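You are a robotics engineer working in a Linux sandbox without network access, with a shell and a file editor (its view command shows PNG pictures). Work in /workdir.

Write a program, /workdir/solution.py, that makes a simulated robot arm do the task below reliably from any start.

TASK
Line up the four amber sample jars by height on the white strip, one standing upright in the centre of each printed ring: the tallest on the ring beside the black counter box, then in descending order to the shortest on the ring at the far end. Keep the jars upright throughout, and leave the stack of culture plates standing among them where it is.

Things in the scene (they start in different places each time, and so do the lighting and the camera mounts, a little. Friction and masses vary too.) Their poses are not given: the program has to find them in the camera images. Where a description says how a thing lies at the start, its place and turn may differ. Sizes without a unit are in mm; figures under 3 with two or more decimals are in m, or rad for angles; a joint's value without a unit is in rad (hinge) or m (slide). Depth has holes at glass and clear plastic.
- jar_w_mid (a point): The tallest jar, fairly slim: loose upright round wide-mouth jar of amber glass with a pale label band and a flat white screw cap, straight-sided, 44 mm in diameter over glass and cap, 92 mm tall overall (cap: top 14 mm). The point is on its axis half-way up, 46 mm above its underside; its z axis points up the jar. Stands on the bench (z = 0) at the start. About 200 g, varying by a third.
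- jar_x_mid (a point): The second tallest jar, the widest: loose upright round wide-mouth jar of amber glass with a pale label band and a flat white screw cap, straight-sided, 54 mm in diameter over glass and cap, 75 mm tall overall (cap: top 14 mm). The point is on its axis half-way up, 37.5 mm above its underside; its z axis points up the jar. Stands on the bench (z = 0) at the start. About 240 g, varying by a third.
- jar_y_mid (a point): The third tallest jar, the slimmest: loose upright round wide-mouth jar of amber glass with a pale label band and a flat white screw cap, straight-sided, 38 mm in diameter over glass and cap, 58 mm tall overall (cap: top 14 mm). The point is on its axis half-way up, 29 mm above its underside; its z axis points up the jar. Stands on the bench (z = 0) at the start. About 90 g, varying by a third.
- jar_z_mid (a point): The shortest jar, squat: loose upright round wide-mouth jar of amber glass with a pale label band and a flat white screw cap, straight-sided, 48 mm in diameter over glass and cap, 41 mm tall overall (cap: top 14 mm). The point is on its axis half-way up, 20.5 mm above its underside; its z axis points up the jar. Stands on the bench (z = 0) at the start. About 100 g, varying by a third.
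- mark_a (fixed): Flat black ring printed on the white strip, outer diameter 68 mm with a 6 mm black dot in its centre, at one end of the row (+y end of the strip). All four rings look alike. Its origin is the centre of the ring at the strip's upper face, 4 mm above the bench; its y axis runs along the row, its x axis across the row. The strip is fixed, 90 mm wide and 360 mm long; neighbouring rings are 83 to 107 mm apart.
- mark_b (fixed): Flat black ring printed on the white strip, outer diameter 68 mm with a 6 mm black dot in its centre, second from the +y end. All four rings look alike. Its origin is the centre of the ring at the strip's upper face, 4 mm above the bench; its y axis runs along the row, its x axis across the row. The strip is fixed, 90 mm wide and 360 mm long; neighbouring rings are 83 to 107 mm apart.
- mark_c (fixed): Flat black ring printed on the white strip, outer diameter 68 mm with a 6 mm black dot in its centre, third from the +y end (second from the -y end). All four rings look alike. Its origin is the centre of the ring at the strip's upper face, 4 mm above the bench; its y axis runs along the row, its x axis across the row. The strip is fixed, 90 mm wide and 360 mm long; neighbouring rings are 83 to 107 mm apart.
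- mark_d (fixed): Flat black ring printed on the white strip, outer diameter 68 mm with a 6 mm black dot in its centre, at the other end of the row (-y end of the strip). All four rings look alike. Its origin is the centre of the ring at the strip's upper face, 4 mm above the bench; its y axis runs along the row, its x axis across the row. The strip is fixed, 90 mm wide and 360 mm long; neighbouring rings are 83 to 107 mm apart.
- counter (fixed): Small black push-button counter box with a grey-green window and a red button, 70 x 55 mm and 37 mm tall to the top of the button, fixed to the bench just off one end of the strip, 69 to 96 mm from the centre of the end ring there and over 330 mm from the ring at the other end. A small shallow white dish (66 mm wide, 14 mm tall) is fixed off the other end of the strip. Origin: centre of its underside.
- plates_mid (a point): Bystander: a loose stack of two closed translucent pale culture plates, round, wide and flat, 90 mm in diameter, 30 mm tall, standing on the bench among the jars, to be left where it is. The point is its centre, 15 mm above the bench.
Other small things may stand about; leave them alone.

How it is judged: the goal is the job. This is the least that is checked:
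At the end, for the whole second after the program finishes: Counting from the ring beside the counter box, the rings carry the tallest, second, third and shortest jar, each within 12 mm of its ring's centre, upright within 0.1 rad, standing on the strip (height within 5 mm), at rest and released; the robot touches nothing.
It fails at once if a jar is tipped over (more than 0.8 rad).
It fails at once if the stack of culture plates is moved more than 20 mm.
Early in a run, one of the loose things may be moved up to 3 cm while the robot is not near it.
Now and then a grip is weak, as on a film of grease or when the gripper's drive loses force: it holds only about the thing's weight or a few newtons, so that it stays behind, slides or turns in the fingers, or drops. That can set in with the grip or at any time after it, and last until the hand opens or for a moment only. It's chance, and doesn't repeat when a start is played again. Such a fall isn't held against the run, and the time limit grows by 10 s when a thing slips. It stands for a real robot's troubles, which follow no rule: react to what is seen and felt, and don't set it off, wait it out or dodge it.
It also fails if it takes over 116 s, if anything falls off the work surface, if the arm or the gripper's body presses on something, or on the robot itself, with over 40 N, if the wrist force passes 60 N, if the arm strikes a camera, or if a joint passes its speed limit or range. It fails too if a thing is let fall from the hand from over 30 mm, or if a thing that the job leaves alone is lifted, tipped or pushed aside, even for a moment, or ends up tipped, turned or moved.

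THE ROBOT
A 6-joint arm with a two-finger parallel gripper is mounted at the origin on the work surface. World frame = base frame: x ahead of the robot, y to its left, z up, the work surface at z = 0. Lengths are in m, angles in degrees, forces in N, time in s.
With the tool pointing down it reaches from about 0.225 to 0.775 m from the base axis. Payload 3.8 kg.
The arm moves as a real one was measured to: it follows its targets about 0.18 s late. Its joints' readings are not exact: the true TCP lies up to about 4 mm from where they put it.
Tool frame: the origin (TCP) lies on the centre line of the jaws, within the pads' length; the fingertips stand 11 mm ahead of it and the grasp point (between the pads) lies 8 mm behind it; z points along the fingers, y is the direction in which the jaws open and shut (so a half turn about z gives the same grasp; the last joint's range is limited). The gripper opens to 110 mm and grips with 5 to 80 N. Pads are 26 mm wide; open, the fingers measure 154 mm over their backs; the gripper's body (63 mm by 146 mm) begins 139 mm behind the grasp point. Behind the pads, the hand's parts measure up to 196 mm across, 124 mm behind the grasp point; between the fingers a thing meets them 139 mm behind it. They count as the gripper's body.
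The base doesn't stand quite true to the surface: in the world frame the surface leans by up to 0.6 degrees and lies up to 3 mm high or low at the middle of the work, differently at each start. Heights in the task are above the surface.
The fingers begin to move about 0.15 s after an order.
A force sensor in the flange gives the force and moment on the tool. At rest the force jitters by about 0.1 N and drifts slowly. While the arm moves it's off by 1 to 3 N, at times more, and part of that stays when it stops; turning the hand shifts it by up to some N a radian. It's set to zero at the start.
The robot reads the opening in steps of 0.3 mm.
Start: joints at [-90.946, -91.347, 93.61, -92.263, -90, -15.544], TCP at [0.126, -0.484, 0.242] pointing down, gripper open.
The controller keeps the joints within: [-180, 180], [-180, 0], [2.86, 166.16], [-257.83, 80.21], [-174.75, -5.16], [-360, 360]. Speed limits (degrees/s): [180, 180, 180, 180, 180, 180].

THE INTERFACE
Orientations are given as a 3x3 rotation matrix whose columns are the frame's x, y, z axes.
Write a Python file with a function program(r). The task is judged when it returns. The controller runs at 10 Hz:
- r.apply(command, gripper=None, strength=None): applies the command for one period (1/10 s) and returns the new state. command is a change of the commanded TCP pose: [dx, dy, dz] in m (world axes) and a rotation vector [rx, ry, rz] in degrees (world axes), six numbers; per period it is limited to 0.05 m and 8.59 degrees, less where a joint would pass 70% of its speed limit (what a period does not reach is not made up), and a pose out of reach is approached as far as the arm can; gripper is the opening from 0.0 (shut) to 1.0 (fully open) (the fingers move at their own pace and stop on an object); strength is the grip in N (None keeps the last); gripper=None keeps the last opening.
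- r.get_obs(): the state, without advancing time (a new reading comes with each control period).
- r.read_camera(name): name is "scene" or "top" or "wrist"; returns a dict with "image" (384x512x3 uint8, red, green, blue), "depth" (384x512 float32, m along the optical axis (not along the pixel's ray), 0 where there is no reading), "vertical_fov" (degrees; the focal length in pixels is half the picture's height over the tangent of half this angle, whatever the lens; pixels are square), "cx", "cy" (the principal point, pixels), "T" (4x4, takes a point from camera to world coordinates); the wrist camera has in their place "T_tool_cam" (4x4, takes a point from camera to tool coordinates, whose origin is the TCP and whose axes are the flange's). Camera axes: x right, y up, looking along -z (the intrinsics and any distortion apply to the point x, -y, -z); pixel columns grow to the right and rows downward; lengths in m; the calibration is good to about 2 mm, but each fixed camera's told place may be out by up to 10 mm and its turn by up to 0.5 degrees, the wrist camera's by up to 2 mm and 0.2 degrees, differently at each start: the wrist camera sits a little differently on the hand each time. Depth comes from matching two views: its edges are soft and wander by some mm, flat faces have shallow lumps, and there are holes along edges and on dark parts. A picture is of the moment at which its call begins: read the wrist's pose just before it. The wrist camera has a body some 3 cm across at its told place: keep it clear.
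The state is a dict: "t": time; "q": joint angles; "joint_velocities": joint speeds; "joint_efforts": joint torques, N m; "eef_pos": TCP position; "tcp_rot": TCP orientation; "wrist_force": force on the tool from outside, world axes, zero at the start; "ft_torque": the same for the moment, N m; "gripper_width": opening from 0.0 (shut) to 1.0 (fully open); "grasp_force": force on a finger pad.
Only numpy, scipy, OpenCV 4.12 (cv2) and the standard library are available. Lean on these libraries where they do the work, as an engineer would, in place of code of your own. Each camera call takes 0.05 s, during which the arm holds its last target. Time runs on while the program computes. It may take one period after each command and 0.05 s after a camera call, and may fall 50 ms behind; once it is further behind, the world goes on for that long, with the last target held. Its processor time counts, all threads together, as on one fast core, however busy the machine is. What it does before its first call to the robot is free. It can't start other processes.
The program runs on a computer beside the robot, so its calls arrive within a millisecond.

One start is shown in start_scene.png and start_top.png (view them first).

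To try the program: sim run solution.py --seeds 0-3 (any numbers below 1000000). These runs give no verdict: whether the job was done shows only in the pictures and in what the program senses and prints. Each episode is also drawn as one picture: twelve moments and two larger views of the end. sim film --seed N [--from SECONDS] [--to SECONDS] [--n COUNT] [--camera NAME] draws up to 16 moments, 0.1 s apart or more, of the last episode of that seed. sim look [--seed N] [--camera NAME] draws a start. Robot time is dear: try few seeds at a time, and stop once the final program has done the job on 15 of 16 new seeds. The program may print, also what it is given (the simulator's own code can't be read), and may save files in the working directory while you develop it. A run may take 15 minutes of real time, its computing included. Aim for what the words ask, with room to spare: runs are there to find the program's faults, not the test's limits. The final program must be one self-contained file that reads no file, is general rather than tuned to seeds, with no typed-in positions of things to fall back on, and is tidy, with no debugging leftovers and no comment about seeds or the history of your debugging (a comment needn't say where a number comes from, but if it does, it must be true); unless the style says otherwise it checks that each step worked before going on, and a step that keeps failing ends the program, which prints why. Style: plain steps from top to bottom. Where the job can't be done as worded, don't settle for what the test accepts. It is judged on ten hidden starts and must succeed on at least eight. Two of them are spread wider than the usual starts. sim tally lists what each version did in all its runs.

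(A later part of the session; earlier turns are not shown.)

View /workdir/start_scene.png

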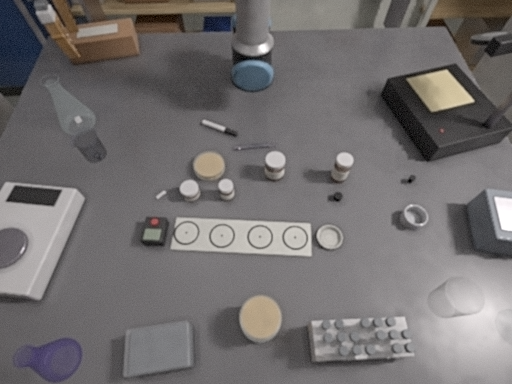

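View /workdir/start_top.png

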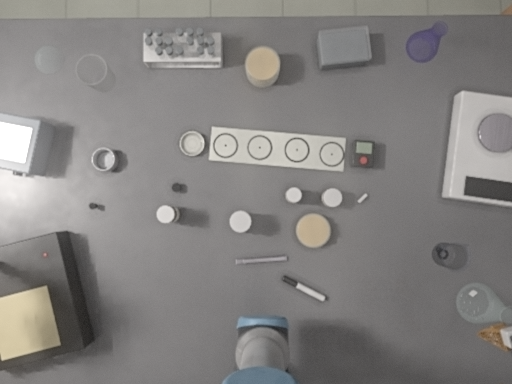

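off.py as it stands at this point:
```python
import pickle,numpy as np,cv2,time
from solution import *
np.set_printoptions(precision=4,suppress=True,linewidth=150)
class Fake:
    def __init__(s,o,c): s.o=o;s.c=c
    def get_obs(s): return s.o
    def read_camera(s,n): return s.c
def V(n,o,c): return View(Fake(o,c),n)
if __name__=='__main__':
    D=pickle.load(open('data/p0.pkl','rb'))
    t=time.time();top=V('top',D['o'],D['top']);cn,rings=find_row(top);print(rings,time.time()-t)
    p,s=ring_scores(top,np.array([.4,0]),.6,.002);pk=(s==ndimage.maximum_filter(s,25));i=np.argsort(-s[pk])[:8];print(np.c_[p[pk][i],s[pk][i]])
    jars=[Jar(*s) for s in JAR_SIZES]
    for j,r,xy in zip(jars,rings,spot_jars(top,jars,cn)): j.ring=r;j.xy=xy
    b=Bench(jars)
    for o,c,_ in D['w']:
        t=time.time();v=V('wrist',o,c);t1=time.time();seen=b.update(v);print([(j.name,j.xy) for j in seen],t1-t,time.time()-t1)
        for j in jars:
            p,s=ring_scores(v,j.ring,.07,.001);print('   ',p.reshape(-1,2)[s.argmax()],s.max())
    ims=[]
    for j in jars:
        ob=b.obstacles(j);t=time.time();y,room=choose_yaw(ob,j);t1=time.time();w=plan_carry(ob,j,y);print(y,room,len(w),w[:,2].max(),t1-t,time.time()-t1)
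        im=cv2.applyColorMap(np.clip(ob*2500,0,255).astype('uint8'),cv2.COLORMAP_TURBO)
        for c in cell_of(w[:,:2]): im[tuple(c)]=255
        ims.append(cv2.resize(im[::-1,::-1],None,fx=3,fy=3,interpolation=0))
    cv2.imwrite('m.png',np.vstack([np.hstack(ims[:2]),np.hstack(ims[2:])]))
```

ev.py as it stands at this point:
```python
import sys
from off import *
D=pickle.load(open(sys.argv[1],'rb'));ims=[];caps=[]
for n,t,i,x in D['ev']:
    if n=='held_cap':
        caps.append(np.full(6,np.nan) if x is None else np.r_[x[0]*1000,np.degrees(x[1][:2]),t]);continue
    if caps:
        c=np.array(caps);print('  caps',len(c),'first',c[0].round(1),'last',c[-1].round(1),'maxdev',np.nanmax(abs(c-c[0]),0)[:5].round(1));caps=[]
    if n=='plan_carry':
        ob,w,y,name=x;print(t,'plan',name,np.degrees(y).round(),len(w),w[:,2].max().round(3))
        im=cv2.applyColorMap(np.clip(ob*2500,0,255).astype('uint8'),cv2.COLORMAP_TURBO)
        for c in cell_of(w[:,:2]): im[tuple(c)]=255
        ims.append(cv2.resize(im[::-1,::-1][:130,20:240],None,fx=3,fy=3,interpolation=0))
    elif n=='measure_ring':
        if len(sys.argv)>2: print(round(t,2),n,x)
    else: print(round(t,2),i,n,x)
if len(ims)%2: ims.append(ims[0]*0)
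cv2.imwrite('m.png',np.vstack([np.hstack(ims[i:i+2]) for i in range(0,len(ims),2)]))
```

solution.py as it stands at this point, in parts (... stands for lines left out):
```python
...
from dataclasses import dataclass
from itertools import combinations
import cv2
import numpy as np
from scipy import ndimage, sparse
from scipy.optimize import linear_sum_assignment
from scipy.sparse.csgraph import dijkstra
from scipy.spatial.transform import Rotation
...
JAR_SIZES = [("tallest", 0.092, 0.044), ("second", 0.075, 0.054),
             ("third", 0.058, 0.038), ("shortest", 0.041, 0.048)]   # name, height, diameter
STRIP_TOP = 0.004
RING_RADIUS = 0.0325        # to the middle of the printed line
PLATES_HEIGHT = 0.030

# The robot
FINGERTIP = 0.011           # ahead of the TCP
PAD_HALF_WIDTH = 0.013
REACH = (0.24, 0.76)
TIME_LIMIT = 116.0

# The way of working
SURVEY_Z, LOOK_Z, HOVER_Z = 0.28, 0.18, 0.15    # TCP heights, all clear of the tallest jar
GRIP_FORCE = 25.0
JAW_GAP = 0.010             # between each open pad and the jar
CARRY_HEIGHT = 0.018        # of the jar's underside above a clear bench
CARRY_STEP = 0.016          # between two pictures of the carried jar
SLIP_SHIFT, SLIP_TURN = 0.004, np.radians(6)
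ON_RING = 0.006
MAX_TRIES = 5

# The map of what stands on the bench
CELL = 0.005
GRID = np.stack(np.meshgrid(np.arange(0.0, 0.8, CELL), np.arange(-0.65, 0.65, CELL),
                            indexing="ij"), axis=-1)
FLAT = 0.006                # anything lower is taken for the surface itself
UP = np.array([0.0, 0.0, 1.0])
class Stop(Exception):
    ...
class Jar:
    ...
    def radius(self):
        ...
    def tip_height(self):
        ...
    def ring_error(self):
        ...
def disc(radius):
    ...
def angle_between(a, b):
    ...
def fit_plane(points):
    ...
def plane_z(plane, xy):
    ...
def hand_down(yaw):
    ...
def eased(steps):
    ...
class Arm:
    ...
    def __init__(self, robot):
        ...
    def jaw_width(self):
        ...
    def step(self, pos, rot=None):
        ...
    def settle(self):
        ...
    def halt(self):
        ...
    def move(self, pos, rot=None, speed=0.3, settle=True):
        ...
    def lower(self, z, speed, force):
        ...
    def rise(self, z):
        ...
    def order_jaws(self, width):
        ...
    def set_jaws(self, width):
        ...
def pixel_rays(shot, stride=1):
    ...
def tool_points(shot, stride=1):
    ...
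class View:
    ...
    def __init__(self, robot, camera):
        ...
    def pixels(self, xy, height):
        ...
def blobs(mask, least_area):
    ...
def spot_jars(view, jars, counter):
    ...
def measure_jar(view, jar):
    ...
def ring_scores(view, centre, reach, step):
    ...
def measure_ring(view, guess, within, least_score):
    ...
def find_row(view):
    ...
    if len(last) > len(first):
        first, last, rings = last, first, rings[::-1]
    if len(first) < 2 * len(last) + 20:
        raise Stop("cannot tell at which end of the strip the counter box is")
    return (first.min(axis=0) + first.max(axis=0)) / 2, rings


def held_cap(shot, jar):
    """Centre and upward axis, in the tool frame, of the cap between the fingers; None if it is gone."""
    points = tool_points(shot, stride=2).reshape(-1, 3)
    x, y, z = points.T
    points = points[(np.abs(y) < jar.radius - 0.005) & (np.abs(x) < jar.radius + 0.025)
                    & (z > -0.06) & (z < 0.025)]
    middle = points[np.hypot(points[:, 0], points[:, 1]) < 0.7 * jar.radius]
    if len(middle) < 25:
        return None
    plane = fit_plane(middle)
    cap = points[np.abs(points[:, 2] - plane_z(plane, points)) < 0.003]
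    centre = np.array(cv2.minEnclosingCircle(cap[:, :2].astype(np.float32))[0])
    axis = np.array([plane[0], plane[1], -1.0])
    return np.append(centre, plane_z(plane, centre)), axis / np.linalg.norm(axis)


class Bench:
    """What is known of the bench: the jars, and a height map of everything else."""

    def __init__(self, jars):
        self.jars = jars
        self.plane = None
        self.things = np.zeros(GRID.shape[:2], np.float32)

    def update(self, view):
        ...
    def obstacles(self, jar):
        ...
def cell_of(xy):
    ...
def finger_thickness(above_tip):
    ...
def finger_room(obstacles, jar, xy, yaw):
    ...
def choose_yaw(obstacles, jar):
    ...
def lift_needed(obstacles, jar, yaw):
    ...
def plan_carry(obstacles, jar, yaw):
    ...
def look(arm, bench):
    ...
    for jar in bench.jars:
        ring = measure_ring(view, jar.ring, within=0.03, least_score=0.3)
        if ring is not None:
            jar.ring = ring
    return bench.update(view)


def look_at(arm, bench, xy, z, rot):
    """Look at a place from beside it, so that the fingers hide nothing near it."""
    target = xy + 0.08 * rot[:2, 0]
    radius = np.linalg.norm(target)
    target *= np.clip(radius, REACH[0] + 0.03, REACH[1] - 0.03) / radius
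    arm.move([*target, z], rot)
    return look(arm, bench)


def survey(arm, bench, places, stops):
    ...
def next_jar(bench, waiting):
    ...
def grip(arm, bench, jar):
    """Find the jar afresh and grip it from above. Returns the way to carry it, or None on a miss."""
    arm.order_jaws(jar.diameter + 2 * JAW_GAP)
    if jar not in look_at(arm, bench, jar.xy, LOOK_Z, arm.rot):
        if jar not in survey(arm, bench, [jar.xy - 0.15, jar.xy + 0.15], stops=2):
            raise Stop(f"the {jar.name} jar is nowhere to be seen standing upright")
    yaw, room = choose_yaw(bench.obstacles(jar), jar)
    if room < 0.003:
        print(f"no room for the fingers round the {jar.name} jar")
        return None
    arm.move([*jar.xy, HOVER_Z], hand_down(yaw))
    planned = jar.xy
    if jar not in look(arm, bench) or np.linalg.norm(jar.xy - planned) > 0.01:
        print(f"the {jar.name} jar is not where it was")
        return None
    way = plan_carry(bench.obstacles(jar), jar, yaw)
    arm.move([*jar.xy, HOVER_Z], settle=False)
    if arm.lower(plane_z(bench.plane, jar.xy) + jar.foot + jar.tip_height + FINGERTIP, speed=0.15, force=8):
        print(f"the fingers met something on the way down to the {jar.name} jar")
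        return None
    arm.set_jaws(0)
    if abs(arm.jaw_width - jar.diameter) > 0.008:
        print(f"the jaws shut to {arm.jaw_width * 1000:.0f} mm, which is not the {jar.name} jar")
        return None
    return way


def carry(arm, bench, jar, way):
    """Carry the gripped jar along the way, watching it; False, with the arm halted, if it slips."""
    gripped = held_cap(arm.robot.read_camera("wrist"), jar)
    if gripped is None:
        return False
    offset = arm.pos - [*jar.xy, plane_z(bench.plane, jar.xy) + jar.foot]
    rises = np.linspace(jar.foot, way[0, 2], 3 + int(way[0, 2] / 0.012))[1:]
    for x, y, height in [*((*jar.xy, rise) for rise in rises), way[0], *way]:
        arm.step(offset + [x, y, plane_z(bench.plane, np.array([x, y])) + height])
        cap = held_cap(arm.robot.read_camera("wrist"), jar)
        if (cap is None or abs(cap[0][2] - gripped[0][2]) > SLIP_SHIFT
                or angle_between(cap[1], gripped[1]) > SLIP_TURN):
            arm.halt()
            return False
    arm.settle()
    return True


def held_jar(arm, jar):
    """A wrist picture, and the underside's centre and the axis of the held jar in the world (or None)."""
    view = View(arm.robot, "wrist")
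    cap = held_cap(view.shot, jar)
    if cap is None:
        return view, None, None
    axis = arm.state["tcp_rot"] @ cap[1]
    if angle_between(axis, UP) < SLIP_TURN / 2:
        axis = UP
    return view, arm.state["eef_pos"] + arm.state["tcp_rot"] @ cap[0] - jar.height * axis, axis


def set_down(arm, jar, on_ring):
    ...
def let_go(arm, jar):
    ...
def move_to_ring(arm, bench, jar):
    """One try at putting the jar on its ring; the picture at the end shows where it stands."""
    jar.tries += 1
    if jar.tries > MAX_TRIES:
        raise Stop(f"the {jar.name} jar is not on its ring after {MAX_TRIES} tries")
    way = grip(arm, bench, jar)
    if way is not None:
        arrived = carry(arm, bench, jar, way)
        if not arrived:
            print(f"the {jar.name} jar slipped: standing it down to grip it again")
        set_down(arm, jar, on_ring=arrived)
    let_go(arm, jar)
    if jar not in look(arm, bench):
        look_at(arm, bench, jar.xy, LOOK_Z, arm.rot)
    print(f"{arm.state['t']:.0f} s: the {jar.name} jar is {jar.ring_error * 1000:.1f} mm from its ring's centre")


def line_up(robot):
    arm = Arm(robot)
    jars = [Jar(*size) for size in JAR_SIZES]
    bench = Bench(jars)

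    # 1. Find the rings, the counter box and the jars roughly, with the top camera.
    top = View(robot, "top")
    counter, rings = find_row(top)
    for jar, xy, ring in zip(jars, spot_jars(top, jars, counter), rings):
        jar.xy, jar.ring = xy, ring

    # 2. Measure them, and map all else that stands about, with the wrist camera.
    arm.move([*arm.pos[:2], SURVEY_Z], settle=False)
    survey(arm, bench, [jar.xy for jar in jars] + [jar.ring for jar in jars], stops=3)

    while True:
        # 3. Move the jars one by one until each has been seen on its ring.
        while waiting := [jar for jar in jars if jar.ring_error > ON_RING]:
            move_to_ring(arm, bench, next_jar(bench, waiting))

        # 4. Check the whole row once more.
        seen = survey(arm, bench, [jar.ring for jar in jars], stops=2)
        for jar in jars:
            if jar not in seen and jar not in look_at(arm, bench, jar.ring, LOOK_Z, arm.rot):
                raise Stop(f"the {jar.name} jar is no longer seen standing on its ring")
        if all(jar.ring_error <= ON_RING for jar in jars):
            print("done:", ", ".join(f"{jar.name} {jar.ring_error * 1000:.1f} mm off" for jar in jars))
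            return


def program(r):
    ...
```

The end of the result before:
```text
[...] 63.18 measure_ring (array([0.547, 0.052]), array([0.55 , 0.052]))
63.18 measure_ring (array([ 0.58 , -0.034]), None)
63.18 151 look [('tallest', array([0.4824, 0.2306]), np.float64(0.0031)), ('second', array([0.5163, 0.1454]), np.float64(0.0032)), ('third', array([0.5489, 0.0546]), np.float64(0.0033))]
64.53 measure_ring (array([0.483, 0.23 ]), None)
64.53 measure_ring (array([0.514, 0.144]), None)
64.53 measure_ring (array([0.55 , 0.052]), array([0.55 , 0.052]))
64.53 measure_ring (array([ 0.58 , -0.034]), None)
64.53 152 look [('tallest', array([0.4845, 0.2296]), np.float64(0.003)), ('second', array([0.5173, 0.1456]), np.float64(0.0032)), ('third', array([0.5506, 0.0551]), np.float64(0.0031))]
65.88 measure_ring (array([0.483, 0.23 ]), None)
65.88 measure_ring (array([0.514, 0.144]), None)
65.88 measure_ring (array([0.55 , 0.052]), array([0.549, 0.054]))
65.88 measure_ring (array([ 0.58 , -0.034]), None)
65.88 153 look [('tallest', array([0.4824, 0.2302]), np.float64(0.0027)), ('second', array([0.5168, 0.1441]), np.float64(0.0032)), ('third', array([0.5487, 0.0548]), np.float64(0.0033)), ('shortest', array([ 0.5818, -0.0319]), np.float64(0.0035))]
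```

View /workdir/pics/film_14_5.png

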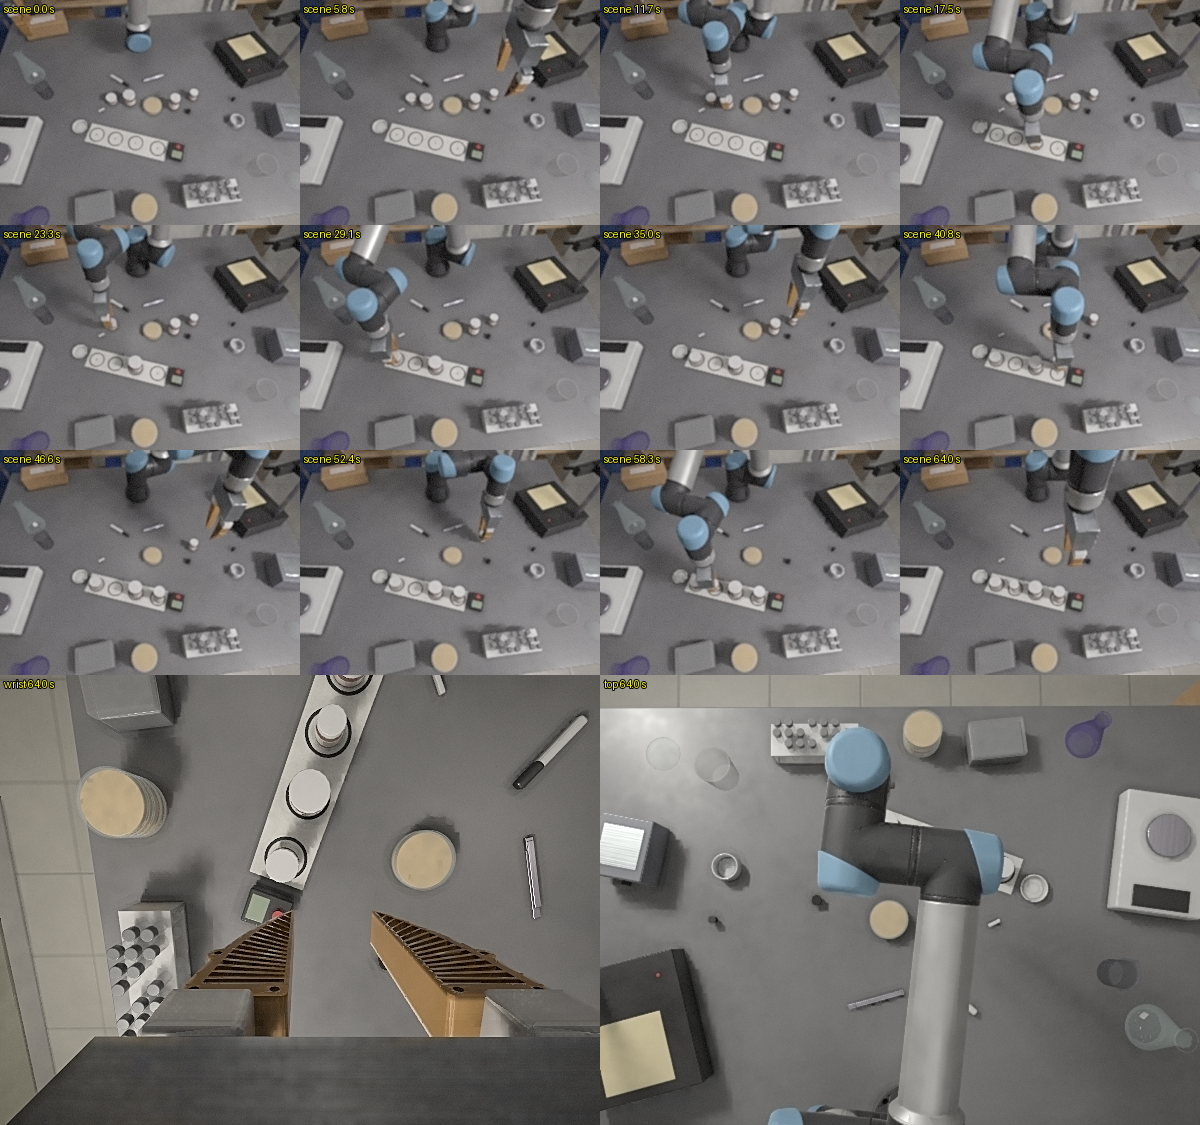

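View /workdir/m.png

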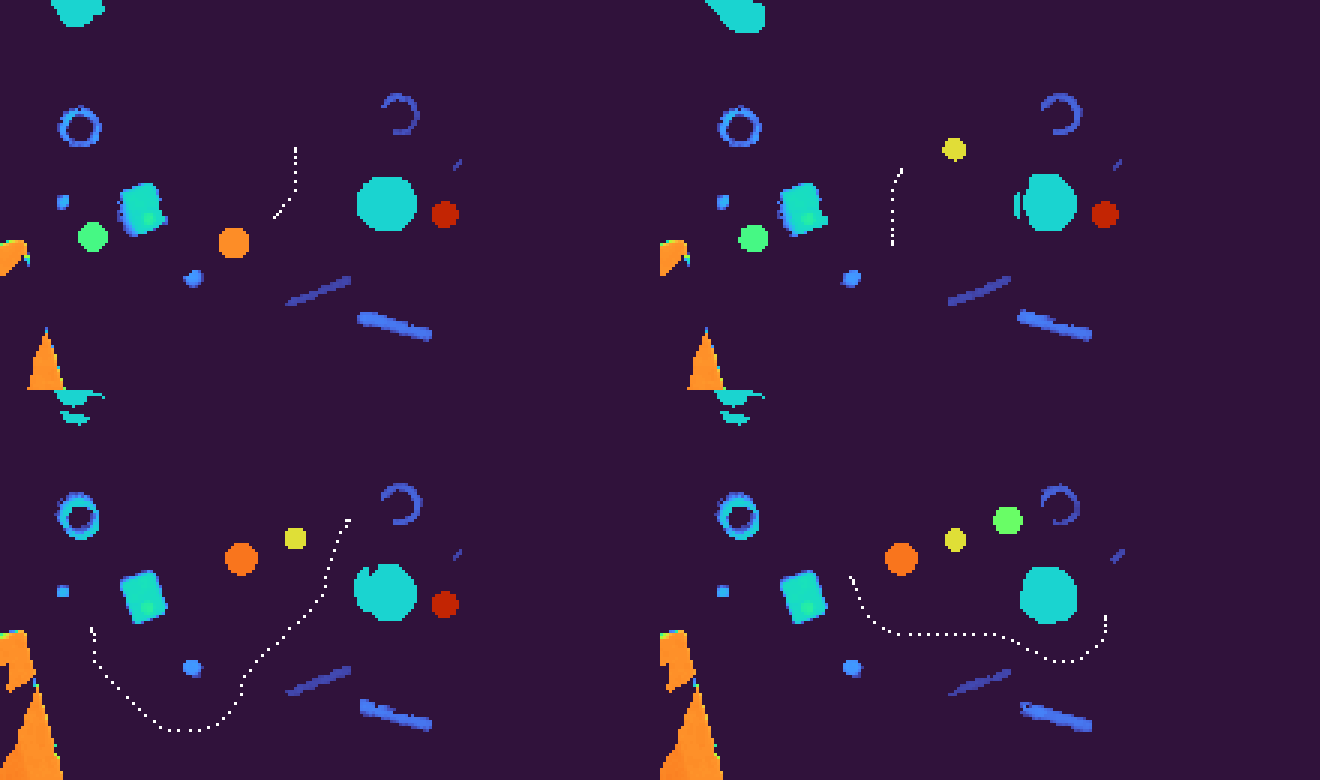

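```bash
cd /workdir; cat > t3.py <<'E'
from off import *
D=pickle.load(open('data/r2.pkl','rb'))
for a,k,o in D['log']:
    if 59.3<o['t']<62.6 or 51.5<o['t']<53.6: print(round(o['t'],2),np.array(a[0][:3])*1000,o['eef_pos'],o['wrist_force'].round(1),round(o['gripper_width']*110,1),round(o['grasp_force'],1))
import glob
ims=[]
for f in ['tops/t01.pkl','tops/t06.pkl']:
    E=pickle.load(open(f,'rb'));M=np.zeros((180,320),np.float32)
    for n in('top','scene'):
        v=V(n,E['o'],E[n]);P=v.points[~v.hole];c=np.round((P[:,:2]+[.1,.8])/.005).astype(int);ok=np.all((c>=0)&(c<M.shape),1)
        np.maximum.at(M,tuple(c[ok].T),P[ok,2])
    im=cv2.applyColorMap(np.clip(M*600,0,255).astype('uint8'),cv2.COLORMAP_TURBO);im[::20]//=2;im[:,::20]//=2
    ims.append(cv2.resize(im[::-1,::-1],None,fx=3,fy=3,interpolation=0))
cv2.imwrite('m.png',np.vstack(ims))
E
python3 t3.py
```

View /workdir/m.png

```text
51.53 [  0.       0.     -11.3328] [ 0.4184 -0.1973  0.1432] [ 0.4 -0.7 -0.5] 63.9 0.0
51.63 [  0.       0.     -13.4357] [ 0.4185 -0.1974  0.1345] [-0.1 -1.3 -0.5] 63.9 0.0
51.73 [  0.       0.     -14.1367] [ 0.4185 -0.1974  0.1232] [ 0.5 -0.3  0.2] 63.9 0.0
51.83 [  0.       0.     -13.4357] [ 0.4185 -0.1974  0.1102] [ 0.6 -0.6 -0.1] 63.9 0.0
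51.93 [  0.       0.     -11.3328] [ 0.4185 -0.1974  0.0969] [ 0.2 -0.9 -0.4] 63.9 0.0
52.03 [ 0.      0.     -7.8278] [ 0.4184 -0.1973  0.0847] [ 0.4 -0.1 -0.5] 63.9 0.0
52.13 [ 0.      0.     -2.9208] [ 0.4183 -0.1972  0.0749] [ 0.4 -0.6 -1.1] 63.9 0.0
52.23 [0. 0. 0.] [ 0.4182 -0.1972  0.069 ] [ 0.1 -0.8 -1.5] 63.9 0.0
52.33 [0. 0. 0.] [ 0.4182 -0.1972  0.0663] [ 0.2 -0.4 -1. ] 63.9 0.0
52.43 [0. 0. 0.] [ 0.4182 -0.1972  0.0653] [-0.2 -0.6 -0.1] 63.9 0.0
52.53 [0 0 0] [ 0.4183 -0.1972  0.065 ] [ 0.4 -0.6  0.1] 63.9 0.0
52.63 [0. 0. 0.] [ 0.4183 -0.1972  0.0649] [-0.3 -0.7  0. ] 54.8 0.0
52.73 [0. 0. 0.] [ 0.4183 -0.1972  0.0649] [-0.5 -0.7  0.7] 41.4 25.0
52.83 [0. 0. 0.] [ 0.4183 -0.1972  0.0649] [-0.2 -1.   0.5] 41.4 25.0
52.98 [0. 0. 6.] [ 0.4182 -0.1971  0.0651] [ 0.3 -1.5 -2.3] 41.4 25.0
53.13 [0. 0. 6.] [ 0.4182 -0.1971  0.0692] [-0.2 -1.4 -3.2] 41.4 25.0
53.28 [0. 0. 6.] [ 0.4182 -0.1971  0.0748] [ 0.2 -0.2 -2.8] 41.4 25.0
53.43 [0. 0. 0.] [ 0.4183 -0.1972  0.0804] [ 0.2 -1.  -2.7] 41.4 25.0
53.58 [0. 0. 0.] [ 0.4182 -0.1972  0.0823] [ 0.7 -0.9 -3.3] 41.4 25.0
59.38 [0. 0. 0.] [0.4833 0.2296 0.0853] [-0.2 -1.3 -2.4] 41.4 25.0
59.48 [0. 0. 0.] [0.4837 0.2298 0.0853] [-0.1 -1.6 -2.2] 41.4 25.0
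59.63 [-0.5682 -0.0383  0.    ] [0.4838 0.23   0.0853] [ 0.3 -1.2 -1.7] 41.4 25.0
59.73 [-1.0552 -0.0712  0.    ] [0.4835 0.23   0.0853] [-0.6 -0.9 -1.7] 41.4 25.0
59.83 [-0.5682 -0.0383  0.    ] [0.4829 0.2299 0.0853] [-0.4 -1.5 -2.2] 41.4 25.0
59.93 [ 0.      0.     -1.5881] [0.4822 0.2299 0.0852] [-0.1 -1.3 -1.7] 41.4 25.0
60.03 [ 0.      0.     -3.4937] [0.4819 0.2299 0.0843] [ 0.4 -0.6 -2.2] 41.4 25.0
60.13 [ 0.      0.     -3.4937] [0.4818 0.2299 0.0821] [ 0.5 -0.2 -2.2] 41.4 25.0
60.23 [ 0.      0.     -1.5881] [0.4817 0.2298 0.0792] [-0.3 -0.9 -2.8] 41.4 25.0
60.33 [0. 0. 0.] [0.4817 0.2298 0.0768] [ 0.2 -0.6 -3.2] 41.4 25.0
60.43 [0. 0. 0.] [0.4817 0.2298 0.0757] [-0.2 -1.5 -2.2] 41.4 25.0
60.53 [0. 0. 0.] [0.4817 0.2298 0.0753] [-0.  -1.3 -1.4] 41.4 25.0
60.63 [ 0.      0.     -0.2148] [0.4817 0.2298 0.0752] [ 0.5 -1.  -2.2] 41.4 25.0
60.73 [ 0.      0.     -0.5664] [0.4817 0.2298 0.075 ] [ 0.7 -1.1 -2.1] 41.4 25.0
60.83 [ 0.      0.     -0.8008] [0.4817 0.2298 0.0746] [ 0.  -1.  -1.1] 41.4 25.0
60.93 [ 0.     0.    -0.918] [0.4817 0.2298 0.074 ] [ 0.5 -1.1 -1.2] 41.4 25.0
61.03 [ 0.     0.    -0.918] [0.4817 0.2298 0.0732] [ 0.2 -0.5 -1.9] 41.4 25.0
61.13 [ 0.      0.     -0.8008] [0.4817 0.2298 0.0724] [-0.5 -0.7 -1.1] 41.4 25.0
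61.23 [ 0.      0.     -0.5664] [0.4817 0.2298 0.0715] [ 0.4 -1.1 -1.9] 41.4 25.0
61.33 [ 0.      0.     -0.2148] [0.4819 0.2299 0.0711] [-0.5 -1.5  4.5] 41.4 25.0
61.43 [0.1104 0.0174 0.8662] [0.4821 0.2299 0.0711] [-0.5 -1.1  6.5] 41.4 25.0
61.53 [0. 0. 0.] [0.4821 0.2299 0.0711] [ 1.  -0.7  1.4] 41.4 25.0
61.63 [0 0 0] [0.4821 0.2299 0.0712] [ 1.2 -0.6  0.9] 41.4 25.0
61.73 [0. 0. 0.] [0.4819 0.2299 0.0711] [ 0.7 -1.  -0.3] 50.5 0.0
61.83 [0. 0. 0.] [0.4819 0.2299 0.0711] [ 0.4 -0.6 -0.8] 62.4 0.0
61.93 [0. 0. 0.] [0.4819 0.2299 0.0711] [ 0.7 -0.8 -0.5] 63.9 0.0
62.03 [0. 0. 0.] [0.4819 0.2299 0.0711] [ 0.6 -0.4 -0.3] 63.9 0.0
62.13 [0.     0.     5.8432] [0.4818 0.2299 0.0714] [ 0.7 -0.9 -1.5] 63.9 0.0
62.23 [ 0.     0.    14.608] [0.4817 0.2298 0.0747] [-0.1 -1.6 -2. ] 63.9 0.0
62.33 [ 0.      0.     18.9904] [0.4818 0.2298 0.084 ] [-0.3 -0.5 -2.7] 63.9 0.0
62.43 [ 0.      0.     18.9904] [0.4821 0.2299 0.0987] [ 0.7 -0.3 -1.2] 63.9 0.0
62.53 [ 0.     0.    14.608] [0.4823 0.23   0.1159] [ 0.7 -1.5 -1.1] 63.9 0.0
```

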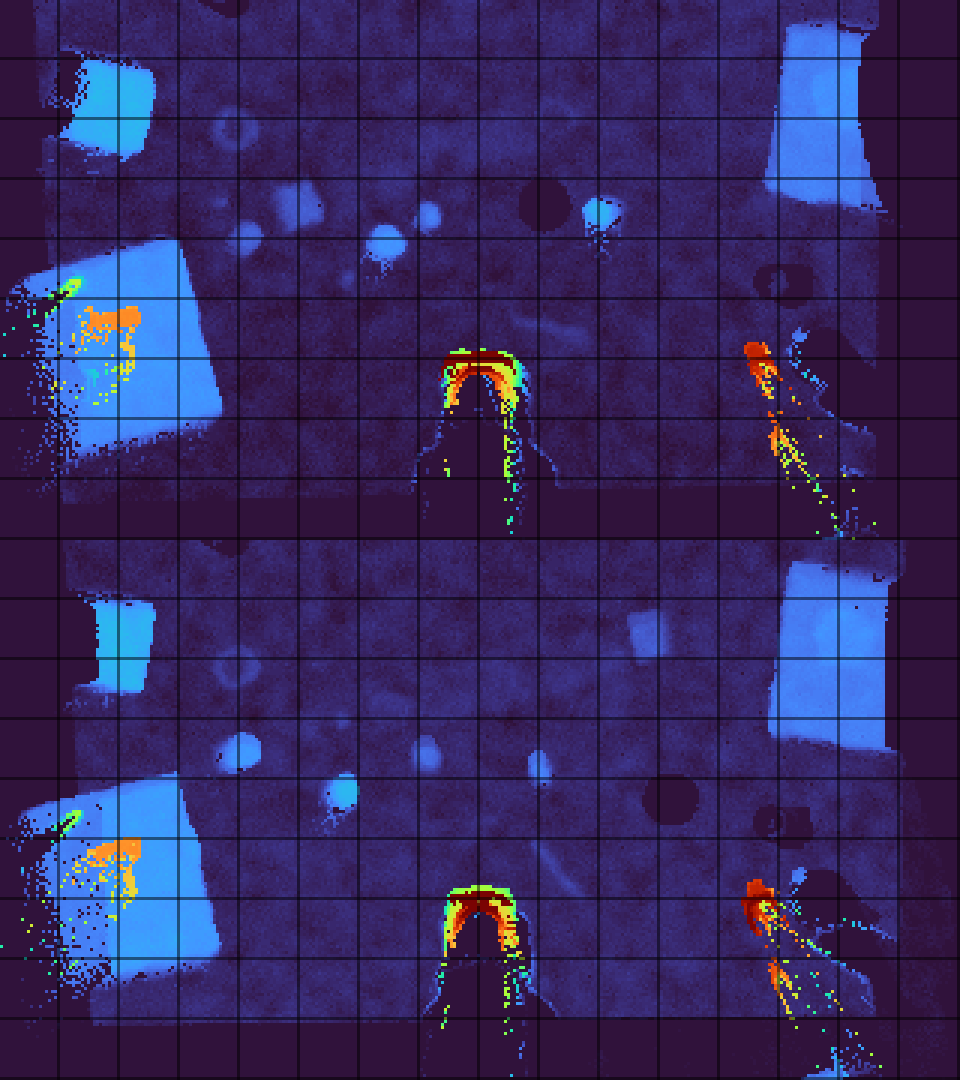

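```bash
cd /workdir; sim film --seed 3 --from 2 --to 17 --n 16 --camera top; ls -t pics | head -1; cp pics/$(ls -t pics | head -1) m.png
```

View /workdir/m.png

```text
picture: /workdir/pics/part_0_3.png
part_0_3.png
```

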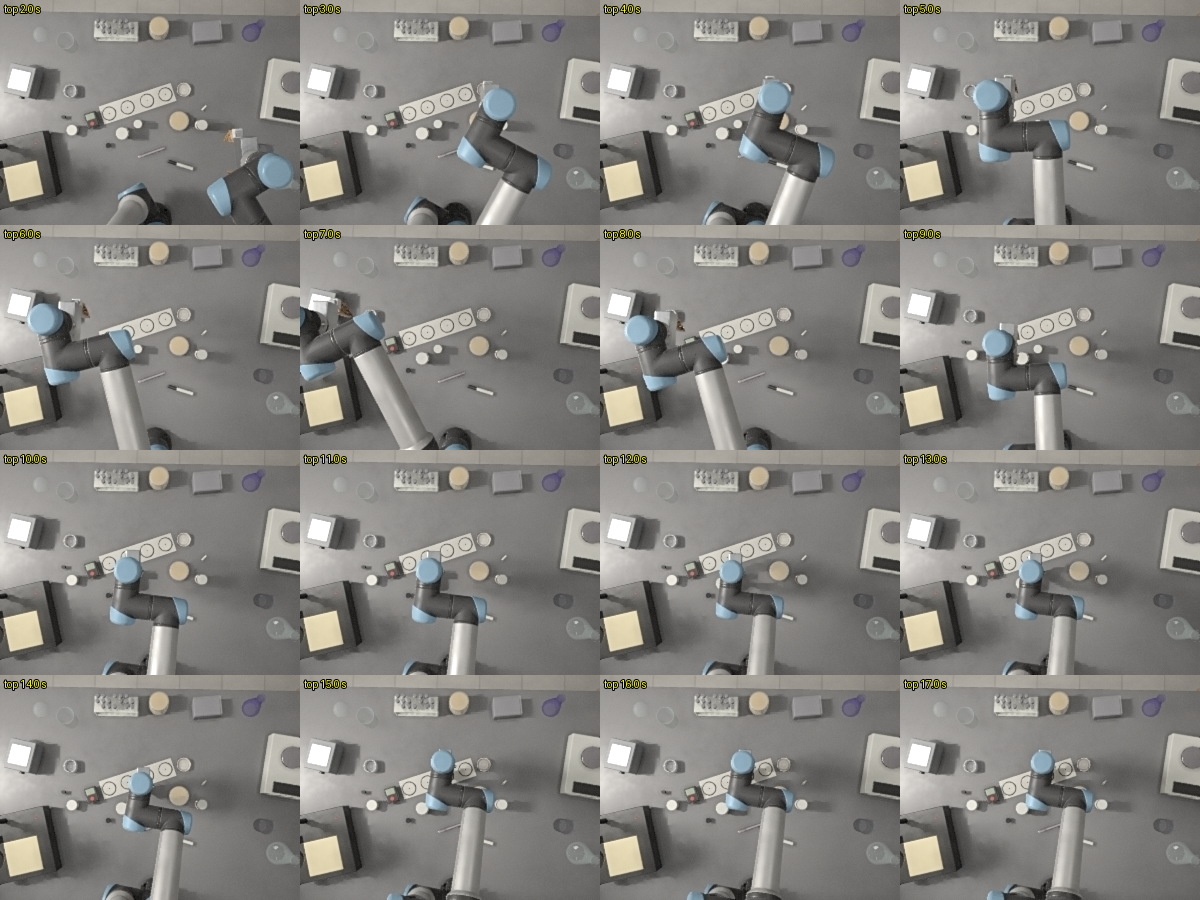

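```bash
cd /workdir; python3 - <<'E'
s=open('solution.py').read()
def R(a,b):
    global s
    assert s.count(a)==1,a
    s=s.replace(a,b)
def B(a,b,t):
    global s
    i=s.index(a);j=s.index(b,i);s=s[:i]+t+s[j:]
R('SURVEY_Z, LOOK_Z, HOVER_Z = 0.28, 0.18, 0.15    # TCP heights, all clear of the tallest jar','SURVEY_Z, HOVER_Z = 0.28, 0.15      # TCP heights, both clear of the tallest jar')
R('TIME_LIMIT = 116.0\n','')
R('ON_RING = 0.006','ON_RING = 0.007             # a jar further than this from its ring\'s centre is moved again')
B('def held_cap','class Bench','''def held_cap(shot, jar):
    """Centre and upward axis, in the tool frame, of the cap between the fingers; None if it is gone."""
    points = tool_points(shot, stride=2)
    x, y, z = np.moveaxis(points, -1, 0)
    between = (np.abs(y) < jar.radius - 0.005) & (np.abs(x) < jar.radius + 0.03) & (z > -0.06) & (z < 0.025)
    if between.sum() < 100:
        return None
    plane = fit_plane(points[between & (z < np.percentile(z[between], 10) + 0.02)])
    parts = blobs(between & (np.abs(z - plane_z(plane, points)) < 0.003), least_area=80)
    if not parts:
        return None
    cap = points[max(parts, key=np.sum)]
    centre = np.array(cv2.minEnclosingCircle(cap[:, :2].astype(np.float32))[0])
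    plane = fit_plane(cap[np.linalg.norm(cap[:, :2] - centre, axis=1) < 0.8 * jar.radius])
    axis = np.array([plane[0], plane[1], -1.0])
    return np.append(centre, plane_z(plane, centre)), axis / np.linalg.norm(axis)


''')
B('def look_at(','def grip(','''def survey(arm, bench, places):
    """Look over the part of the bench round the places, ending near the last; returns the jars seen.

    From the survey height the camera sees from 0.26 short of the TCP's y to 0.05 beyond it.
    """
    low, high = np.min(places, axis=0), np.max(places, axis=0)
    last = high[1] + 0.04
    first = min(low[1] + 0.14, last)
    ys = np.linspace(last, first, 1 + int(np.ceil((last - first - 0.03) / 0.22)))
    seen = []
    for y in ys if places[-1][1] < (low[1] + high[1]) / 2 else ys[::-1]:
        target = np.array([(low[0] + high[0]) / 2, y])
        target *= np.clip(np.hypot(*target), REACH[0] + 0.05, REACH[1] - 0.05) / np.hypot(*target)
        arm.move([*target, SURVEY_Z], hand_down(0), speed=0.35)
        seen += look(arm, bench)
    return seen


def difficulty(bench, jar):
    """Grows as the fingers' room gets tight and as the way to the ring gets long or high."""
    obstacles = bench.obstacles(jar)
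    yaw, room = choose_yaw(obstacles, jar)
    way = plan_carry(obstacles, jar, yaw)
    return 10000 * max(0.012 - room, 0) + 1000 * way[:, 2].max() + len(way)


''')
B('    if jar not in look_at(arm, bench, jar.xy, LOOK_Z, arm.rot):\n        if jar not in survey','    yaw, room = choose_yaw(bench','''    if jar not in survey(arm, bench, [jar.ring, jar.xy]):
        if jar not in survey(arm, bench, [jar.xy + 0.05, jar.xy - 0.05]):
            raise Stop(f"the {jar.name} jar is nowhere to be seen standing upright")
''')
R('''    planned = jar.xy
    if jar not in look(arm, bench) or np.linalg.norm(jar.xy - planned) > 0.01:
        print(f"the {jar.name} jar is not where it was")
        return None
    way = plan_carry(bench.obstacles(jar), jar, yaw)
''','''    if jar not in look(arm, bench):
        print(f"the {jar.name} jar is not where it was")
        return None
    obstacles = bench.obstacles(jar)
    if finger_room(obstacles, jar, jar.xy, yaw) < LEAST_ROOM:
        print(f"seen from close, the fingers would not fit round the {jar.name} jar")
        return None
    way = plan_carry(obstacles, jar, yaw)
''')
R('if room < 0.003:','if room < LEAST_ROOM:')
R('CARRY_HEIGHT = 0.018 ','LEAST_ROOM = 0.003          # between the open fingers and anything else\nCARRY_HEIGHT = 0.018 ')
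B('def carry(','def held_jar','''def carry(arm, bench, jar, way):
    """Carry the gripped jar along the way, watching it.

    If it slips, halts as soon as the bench under it is clear and returns False.
    """
    gripped = held_cap(arm.robot.read_camera("wrist"), jar)
    if gripped is None:
        return False
    things = GRID[bench.obstacles(jar) > 0]
    offset = arm.pos - [*jar.xy, plane_z(bench.plane, jar.xy) + jar.foot]
    rises = np.linspace(jar.foot, way[0, 2], 3 + int(way[0, 2] / 0.012))[1:]
    for x, y, height in [*((*jar.xy, rise) for rise in rises), way[0], *way]:
        arm.step(offset + [x, y, plane_z(bench.plane, np.array([x, y])) + height])
        cap = held_cap(arm.robot.read_camera("wrist"), jar)
        slipped = (cap is None or abs(cap[0][2] - gripped[0][2]) > SLIP_SHIFT
                   or angle_between(cap[1], gripped[1]) > SLIP_TURN)
        nearest = np.linalg.norm(things - arm.state["eef_pos"][:2], axis=1).min(initial=1.0)
        if slipped and (cap is None or nearest > jar.radius + 0.003):
            arm.halt()
            return False
    arm.settle()
    return True


''')
R('''    if jar not in look(arm, bench):
        look_at(arm, bench, jar.xy, LOOK_Z, arm.rot)
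''','''    if jar not in look(arm, bench) and jar not in survey(arm, bench, [jar.xy]):
        raise Stop(f"the {jar.name} jar is nowhere to be seen standing upright")
''')
B('    survey(arm, bench, [jar.xy for jar in jars] + [jar.ring','        if all(jar.ring_error','''    survey(arm, bench, sorted([*rings, *(jar.xy for jar in jars)], key=lambda xy: xy[1]))

    while True:
        # 3. Move the jars one by one, the easiest first, until each has been seen on its ring.
        while waiting := [jar for jar in jars if jar.ring_error > ON_RING]:
            move_to_ring(arm, bench, min(waiting, key=lambda jar: difficulty(bench, jar)))

        # 4. Check the whole row once more.
        seen = survey(arm, bench, rings)
        for jar in jars:
            if jar not in seen and jar not in survey(arm, bench, [jar.ring]):
                raise Stop(f"the {jar.name} jar is no longer seen standing on its ring")
''')
open('solution.py','w').write(s)
s=open('ev.py').read()
s=s.replace("else: print(round(t,2),i,n,x)","elif n!='look' or len(sys.argv)>2: print(round(t,2),i,n,x)").replace("if n=='plan_carry':\n","if n=='plan_carry':\n        if not any(e[0]=='grip' and 0<e[1]-t<3.2 and e[2]==i for e in D['ev']): continue\n")
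open('ev.py','w').write(s)
E
cat solution.py dbg_tail.py > dbg.py; sim run dbg.py --seeds 20-23; for i in 3 4 5 6; do echo == $i; python3 ev.py data/r$i.pkl; cp m.png m_$i.png; done
```

```text
seed 20: ran (70.66 s, 0.71 s of it while the program computed)
  peaks (forces smoothed over 0.04 s; joint_speed as a share of its limit): {'wrist_N': 8.66, 'joint_speed': 0.3}
  printed:
    19 s: the tallest jar is 0.5 mm from its ring's centre
    32 s: the third jar is 1.5 mm from its ring's centre
    49 s: the shortest jar is 0.9 mm from its ring's centre
    67 s: the second jar is 2.2 mm from its ring's centre
    done: tallest 1.9 mm off, second 5.4 mm off, third 4.0 mm off, shortest 3.6 mm off
    data/r3.pkl
seed 21: ran (69.51 s, 0.66 s of it while the program computed)
  peaks (forces smoothed over 0.04 s; joint_speed as a share of its limit): {'wrist_N': 11.28, 'joint_speed': 0.3}
  printed:
    19 s: the third jar is 1.8 mm from its ring's centre
    32 s: the tallest jar is 1.1 mm from its ring's centre
    48 s: the second jar is 1.3 mm from its ring's centre
    65 s: the shortest jar is 1.2 mm from its ring's centre
    done: tallest 2.0 mm off, second 1.0 mm off, third 2.5 mm off, shortest 2.9 mm off
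    data/r4.pkl
seed 22: ran (84.41 s, 0.81 s of it while the program computed)
  peaks (forces smoothed over 0.04 s; joint_speed as a share of its limit): {'wrist_N': 10.93, 'joint_speed': 0.3}
  printed:
    18 s: the second jar is 0.8 mm from its ring's centre
    33 s: the shortest jar is 0.6 mm from its ring's centre
    50 s: the third jar is 2.0 mm from its ring's centre
    the tallest jar slipped: standing it down to grip it again
    62 s: the tallest jar is 454.0 mm from its ring's centre
    80 s: the tallest jar is 0.9 mm from its ring's centre
    done: tallest 1.7 mm off, second 6.0 mm off, third 3.6 mm off, shortest 4.8 mm off
    data/r6.pkl
seed 23: ran (82.73 s, 0.88 s of it while the program computed)
  peaks (forces smoothed over 0.04 s; joint_speed as a share of its limit): {'wrist_N': 9.11, 'joint_speed': 0.29}
  printed:
    19 s: the third jar is 1.4 mm from its ring's centre
    32 s: the tallest jar is 2.4 mm from its ring's centre
    42 s: the third jar is 1.5 mm from its ring's centre
    58 s: the second jar is 1.4 mm from its ring's centre
    78 s: the shortest jar is 2.5 mm from its ring's centre
    done: tallest 3.2 mm off, second 1.2 mm off, third 2.3 mm off, shortest 1.8 mm off
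    data/r5.pkl
seed 20 drawn, picture: /workdir/pics/film_19_20.png
seed 21 drawn, picture: /workdir/pics/film_19_21.png
seed 22 drawn, picture: /workdir/pics/film_19_22.png
seed 23 drawn, picture: /workdir/pics/film_19_23.png
4 run
== 3
10.0333 plan tallest 0.0 16 0.018
11.93 5 grip ('tallest', array([ 0.4506, -0.1737]), 0.04141773755656109)
  caps 22 first [ -0.7   1.2 -28.7   0.1  -0.8  12. ] last [  0.3   1.1 -28.5   0.   -0.2  15.3] maxdev [1.  2.  0.3 0.3 0.7]
17.13 27 set_down ('tallest', array([ 0.593, -0.226]))
22.1417 plan third 0.0 18 0.018
24.34 30 grip ('third', array([ 0.4164, -0.0635]), 0.03558425339366515)
  caps 24 first [ -0.9   1.2 -28.7   0.6  -0.8  24.4] last [ -1.7   0.5 -28.7   0.2  -1.   28. ] maxdev [1.1 1.1 0.1 1.  0.9]
29.94 54 set_down ('third', array([ 0.622, -0.03 ]))
36.6583 plan shortest 0.0 34 0.018
38.96 58 grip ('shortest', array([ 0.381, -0.289]), 0.04520950226244344)
  caps 40 first [ -0.7   1.8 -17.9  -0.4  -0.6  39. ] last [ -0.3   0.8 -17.7   0.5  -0.7  45.1] maxdev [0.6 2.5 0.1 1.1 0.6]
46.96 98 set_down ('shortest', array([0.629, 0.057]))
54.2167 plan second 0.0 40 0.018
56.32 103 grip ('second', array([0.4302, 0.2685]), 0.051626334841628964)
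  caps 46 first [ -0.5   0.3 -28.7   0.   -0.5  56.4] last [ -0.6  -0.6 -28.7  -0.   -0.5  63.3] maxdev [1.  1.6 0.1 0.5 0.5]
65.12 149 set_down ('second', array([ 0.608, -0.129]))
== 4
9.9083 plan third 0.0 15 0.018
12.16 6 grip ('third', array([0.5036, 0.1014]), 0.03558425339366515)
  caps 21 first [ -0.6   0.  -29.1   0.2   0.6  12.2] last [  0.1  -0.3 -25.5  -0.2   0.1  15.4] maxdev [0.8 1.  3.8 0.8 1.2]
17.31 27 set_down ('third', array([ 0.543, -0.052]))
22.6167 plan tallest 0.0 18 0.026
24.52 30 grip ('tallest', array([0.4424, 0.1649]), 0.04112606334841629)
  caps 25 first [  0.3   0.5 -29.   -0.    0.1  24.6] last [  0.3   0.1 -28.9   0.2   0.3  28.4] maxdev [0.5 1.5 0.2 0.8 0.6]
30.17 55 set_down ('tallest', array([0.627, 0.123]))
36.175 plan second 0.0 32 0.018
38.17 59 grip ('second', array([ 0.3827, -0.25  ]), 0.051042986425339366)
  caps 38 first [ -0.2   0.9 -29.    0.3   0.1  38.2] last [ -0.4   1.2 -28.8   0.4   0.6  44.1] maxdev [1.2 1.2 0.1 0.6 0.5]
45.88 97 set_down ('second', array([0.584, 0.037]))
52.7333 plan shortest 0.0 35 0.018
55.03 102 grip ('shortest', array([0.4588, 0.2727]), 0.04462615384615384)
  caps 41 first [ -0.5   1.  -18.1   0.3   0.6  55.1] last [ -0.2  -0.4 -18.1  -0.1   0.1  61.3] maxdev [0.9 1.5 0.1 0.7 1. ]
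63.08 143 set_down ('shortest', array([ 0.505, -0.136]))
== 5
9.8417 plan third 0.0 12 0.018
12.04 5 grip ('third', array([ 0.526 , -0.1102]), 0.03529257918552037)
  caps 18 first [ -1.1   0.6 -28.9  -0.1  -0.4  12.1] last [ -0.9  -0.2 -28.8   0.9  -0.6  14.8] maxdev [0.8 1.9 0.2 1.  0.4]
16.74 23 set_down ('third', array([ 0.634, -0.148]))
22.15 plan tallest 0.0 22 0.018
23.95 26 grip ('tallest', array([ 0.4273, -0.0554]), 0.04141773755656109)
  caps 28 first [ -0.7  -0.1 -28.8   0.2  -0.6  24. ] last [ -1.   -0.4 -28.7   0.4  -0.   28.2] maxdev [0.8 1.9 0.2 0.6 0.8]
30.05 54 set_down ('tallest', array([0.673, 0.044]))
34.375 plan third 0.0 5 0.018
36.48 57 grip ('third', array([ 0.6344, -0.1472]), 0.03558425339366515)
  caps 11 first [ -1.    0.1 -29.2   0.1   0.3  36.5] last [ -1.    0.4 -29.1  -0.4  -0.4  38. ] maxdev [0.5 1.1 0.1 0.6 1.3]
39.92 68 set_down ('third', array([ 0.634, -0.148]))
46.2417 plan second 0.0 33 0.018
48.24 72 grip ('second', array([ 0.349 , -0.2697]), 0.051334660633484165)
  caps 39 first [ -1.7   0.1 -28.8   0.   -0.3  48.3] last [ -1.4   0.7 -28.7   0.3  -0.5  54.2] maxdev [0.9 1.4 0.1 0.5 0.4]
55.99 111 set_down ('second', array([ 0.652, -0.051]))
63.25 plan shortest 0.0 53 0.018
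65.55 116 grip ('shortest', array([0.4426, 0.2683]), 0.04520950226244344)
  caps 59 first [ -0.2  -0.9 -17.9  -0.1  -0.3  65.6] last [ -0.5   0.  -17.9  -0.2  -0.6  74.5] maxdev [0.9 2.3 0.1 0.7 0.6]
76.3 175 set_down ('shortest', array([ 0.616, -0.242]))
== 6
9.0417 plan second 0.0 16 0.018
11.14 5 grip ('second', array([ 0.4705, -0.0476]), 0.051334660633484165)
  caps 22 first [ -0.5   0.2 -29.    0.2   0.1  11.2] last [ -0.2   0.1 -29.    0.1   0.1  14.5] maxdev [0.4 1.5 0.1 0.3 0.4]
16.34 27 set_down ('second', array([0.629, 0.019]))
22.3 plan shortest -7.0 27 0.018
24.6 31 grip ('shortest', array([0.4436, 0.1228]), 0.04520950226244344)
  caps 33 first [ -0.8  -0.4 -18.3   0.   -0.   24.6] last [  0.    0.1 -18.2   0.1   0.2  29.6] maxdev [0.8 2.6 0.2 0.6 0.8]
31.45 64 set_down ('shortest', array([ 0.597, -0.167]))
38.4667 plan third -45.0 28 0.018
40.77 68 grip ('third', array([0.5044, 0.2356]), 0.03558425339366515)
  caps 34 first [ -1.1   0.7 -29.1   0.3   0.1  40.8] last [ -0.7   0.9 -26.1   0.4   0.2  46. ] maxdev [1.2 1.9 3.1 0.9 0.7]
47.77 102 set_down ('third', array([ 0.614, -0.075]))
56.725 plan tallest -90.0 36 0.018
58.62 107 grip ('tallest', array([ 0.3571, -0.2268]), 0.04112606334841629)
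  caps 4 first [ -1.1  -0.2 -29.   -0.6   0.3  58.7] last [ -1.1  -0.8 -24.3  -0.1  -0.1  59.5] maxdev [0.8 0.6 4.7 0.7 0.6]
60.12 111 set_down ('tallest', array([ 0.356, -0.226]))
68.7833 plan tallest 0.0 36 0.018
70.68 116 grip ('tallest', array([ 0.3575, -0.2262]), 0.04112606334841629)
  caps 42 first [  0.3   0.9 -29.    0.4  -0.   70.7] last [ -0.5  -0.4 -28.8   0.2   0.1  77.1] maxdev [1.5 1.5 0.2 0.6 0.7]
78.88 158 set_down ('tallest', array([0.643, 0.124]))
```

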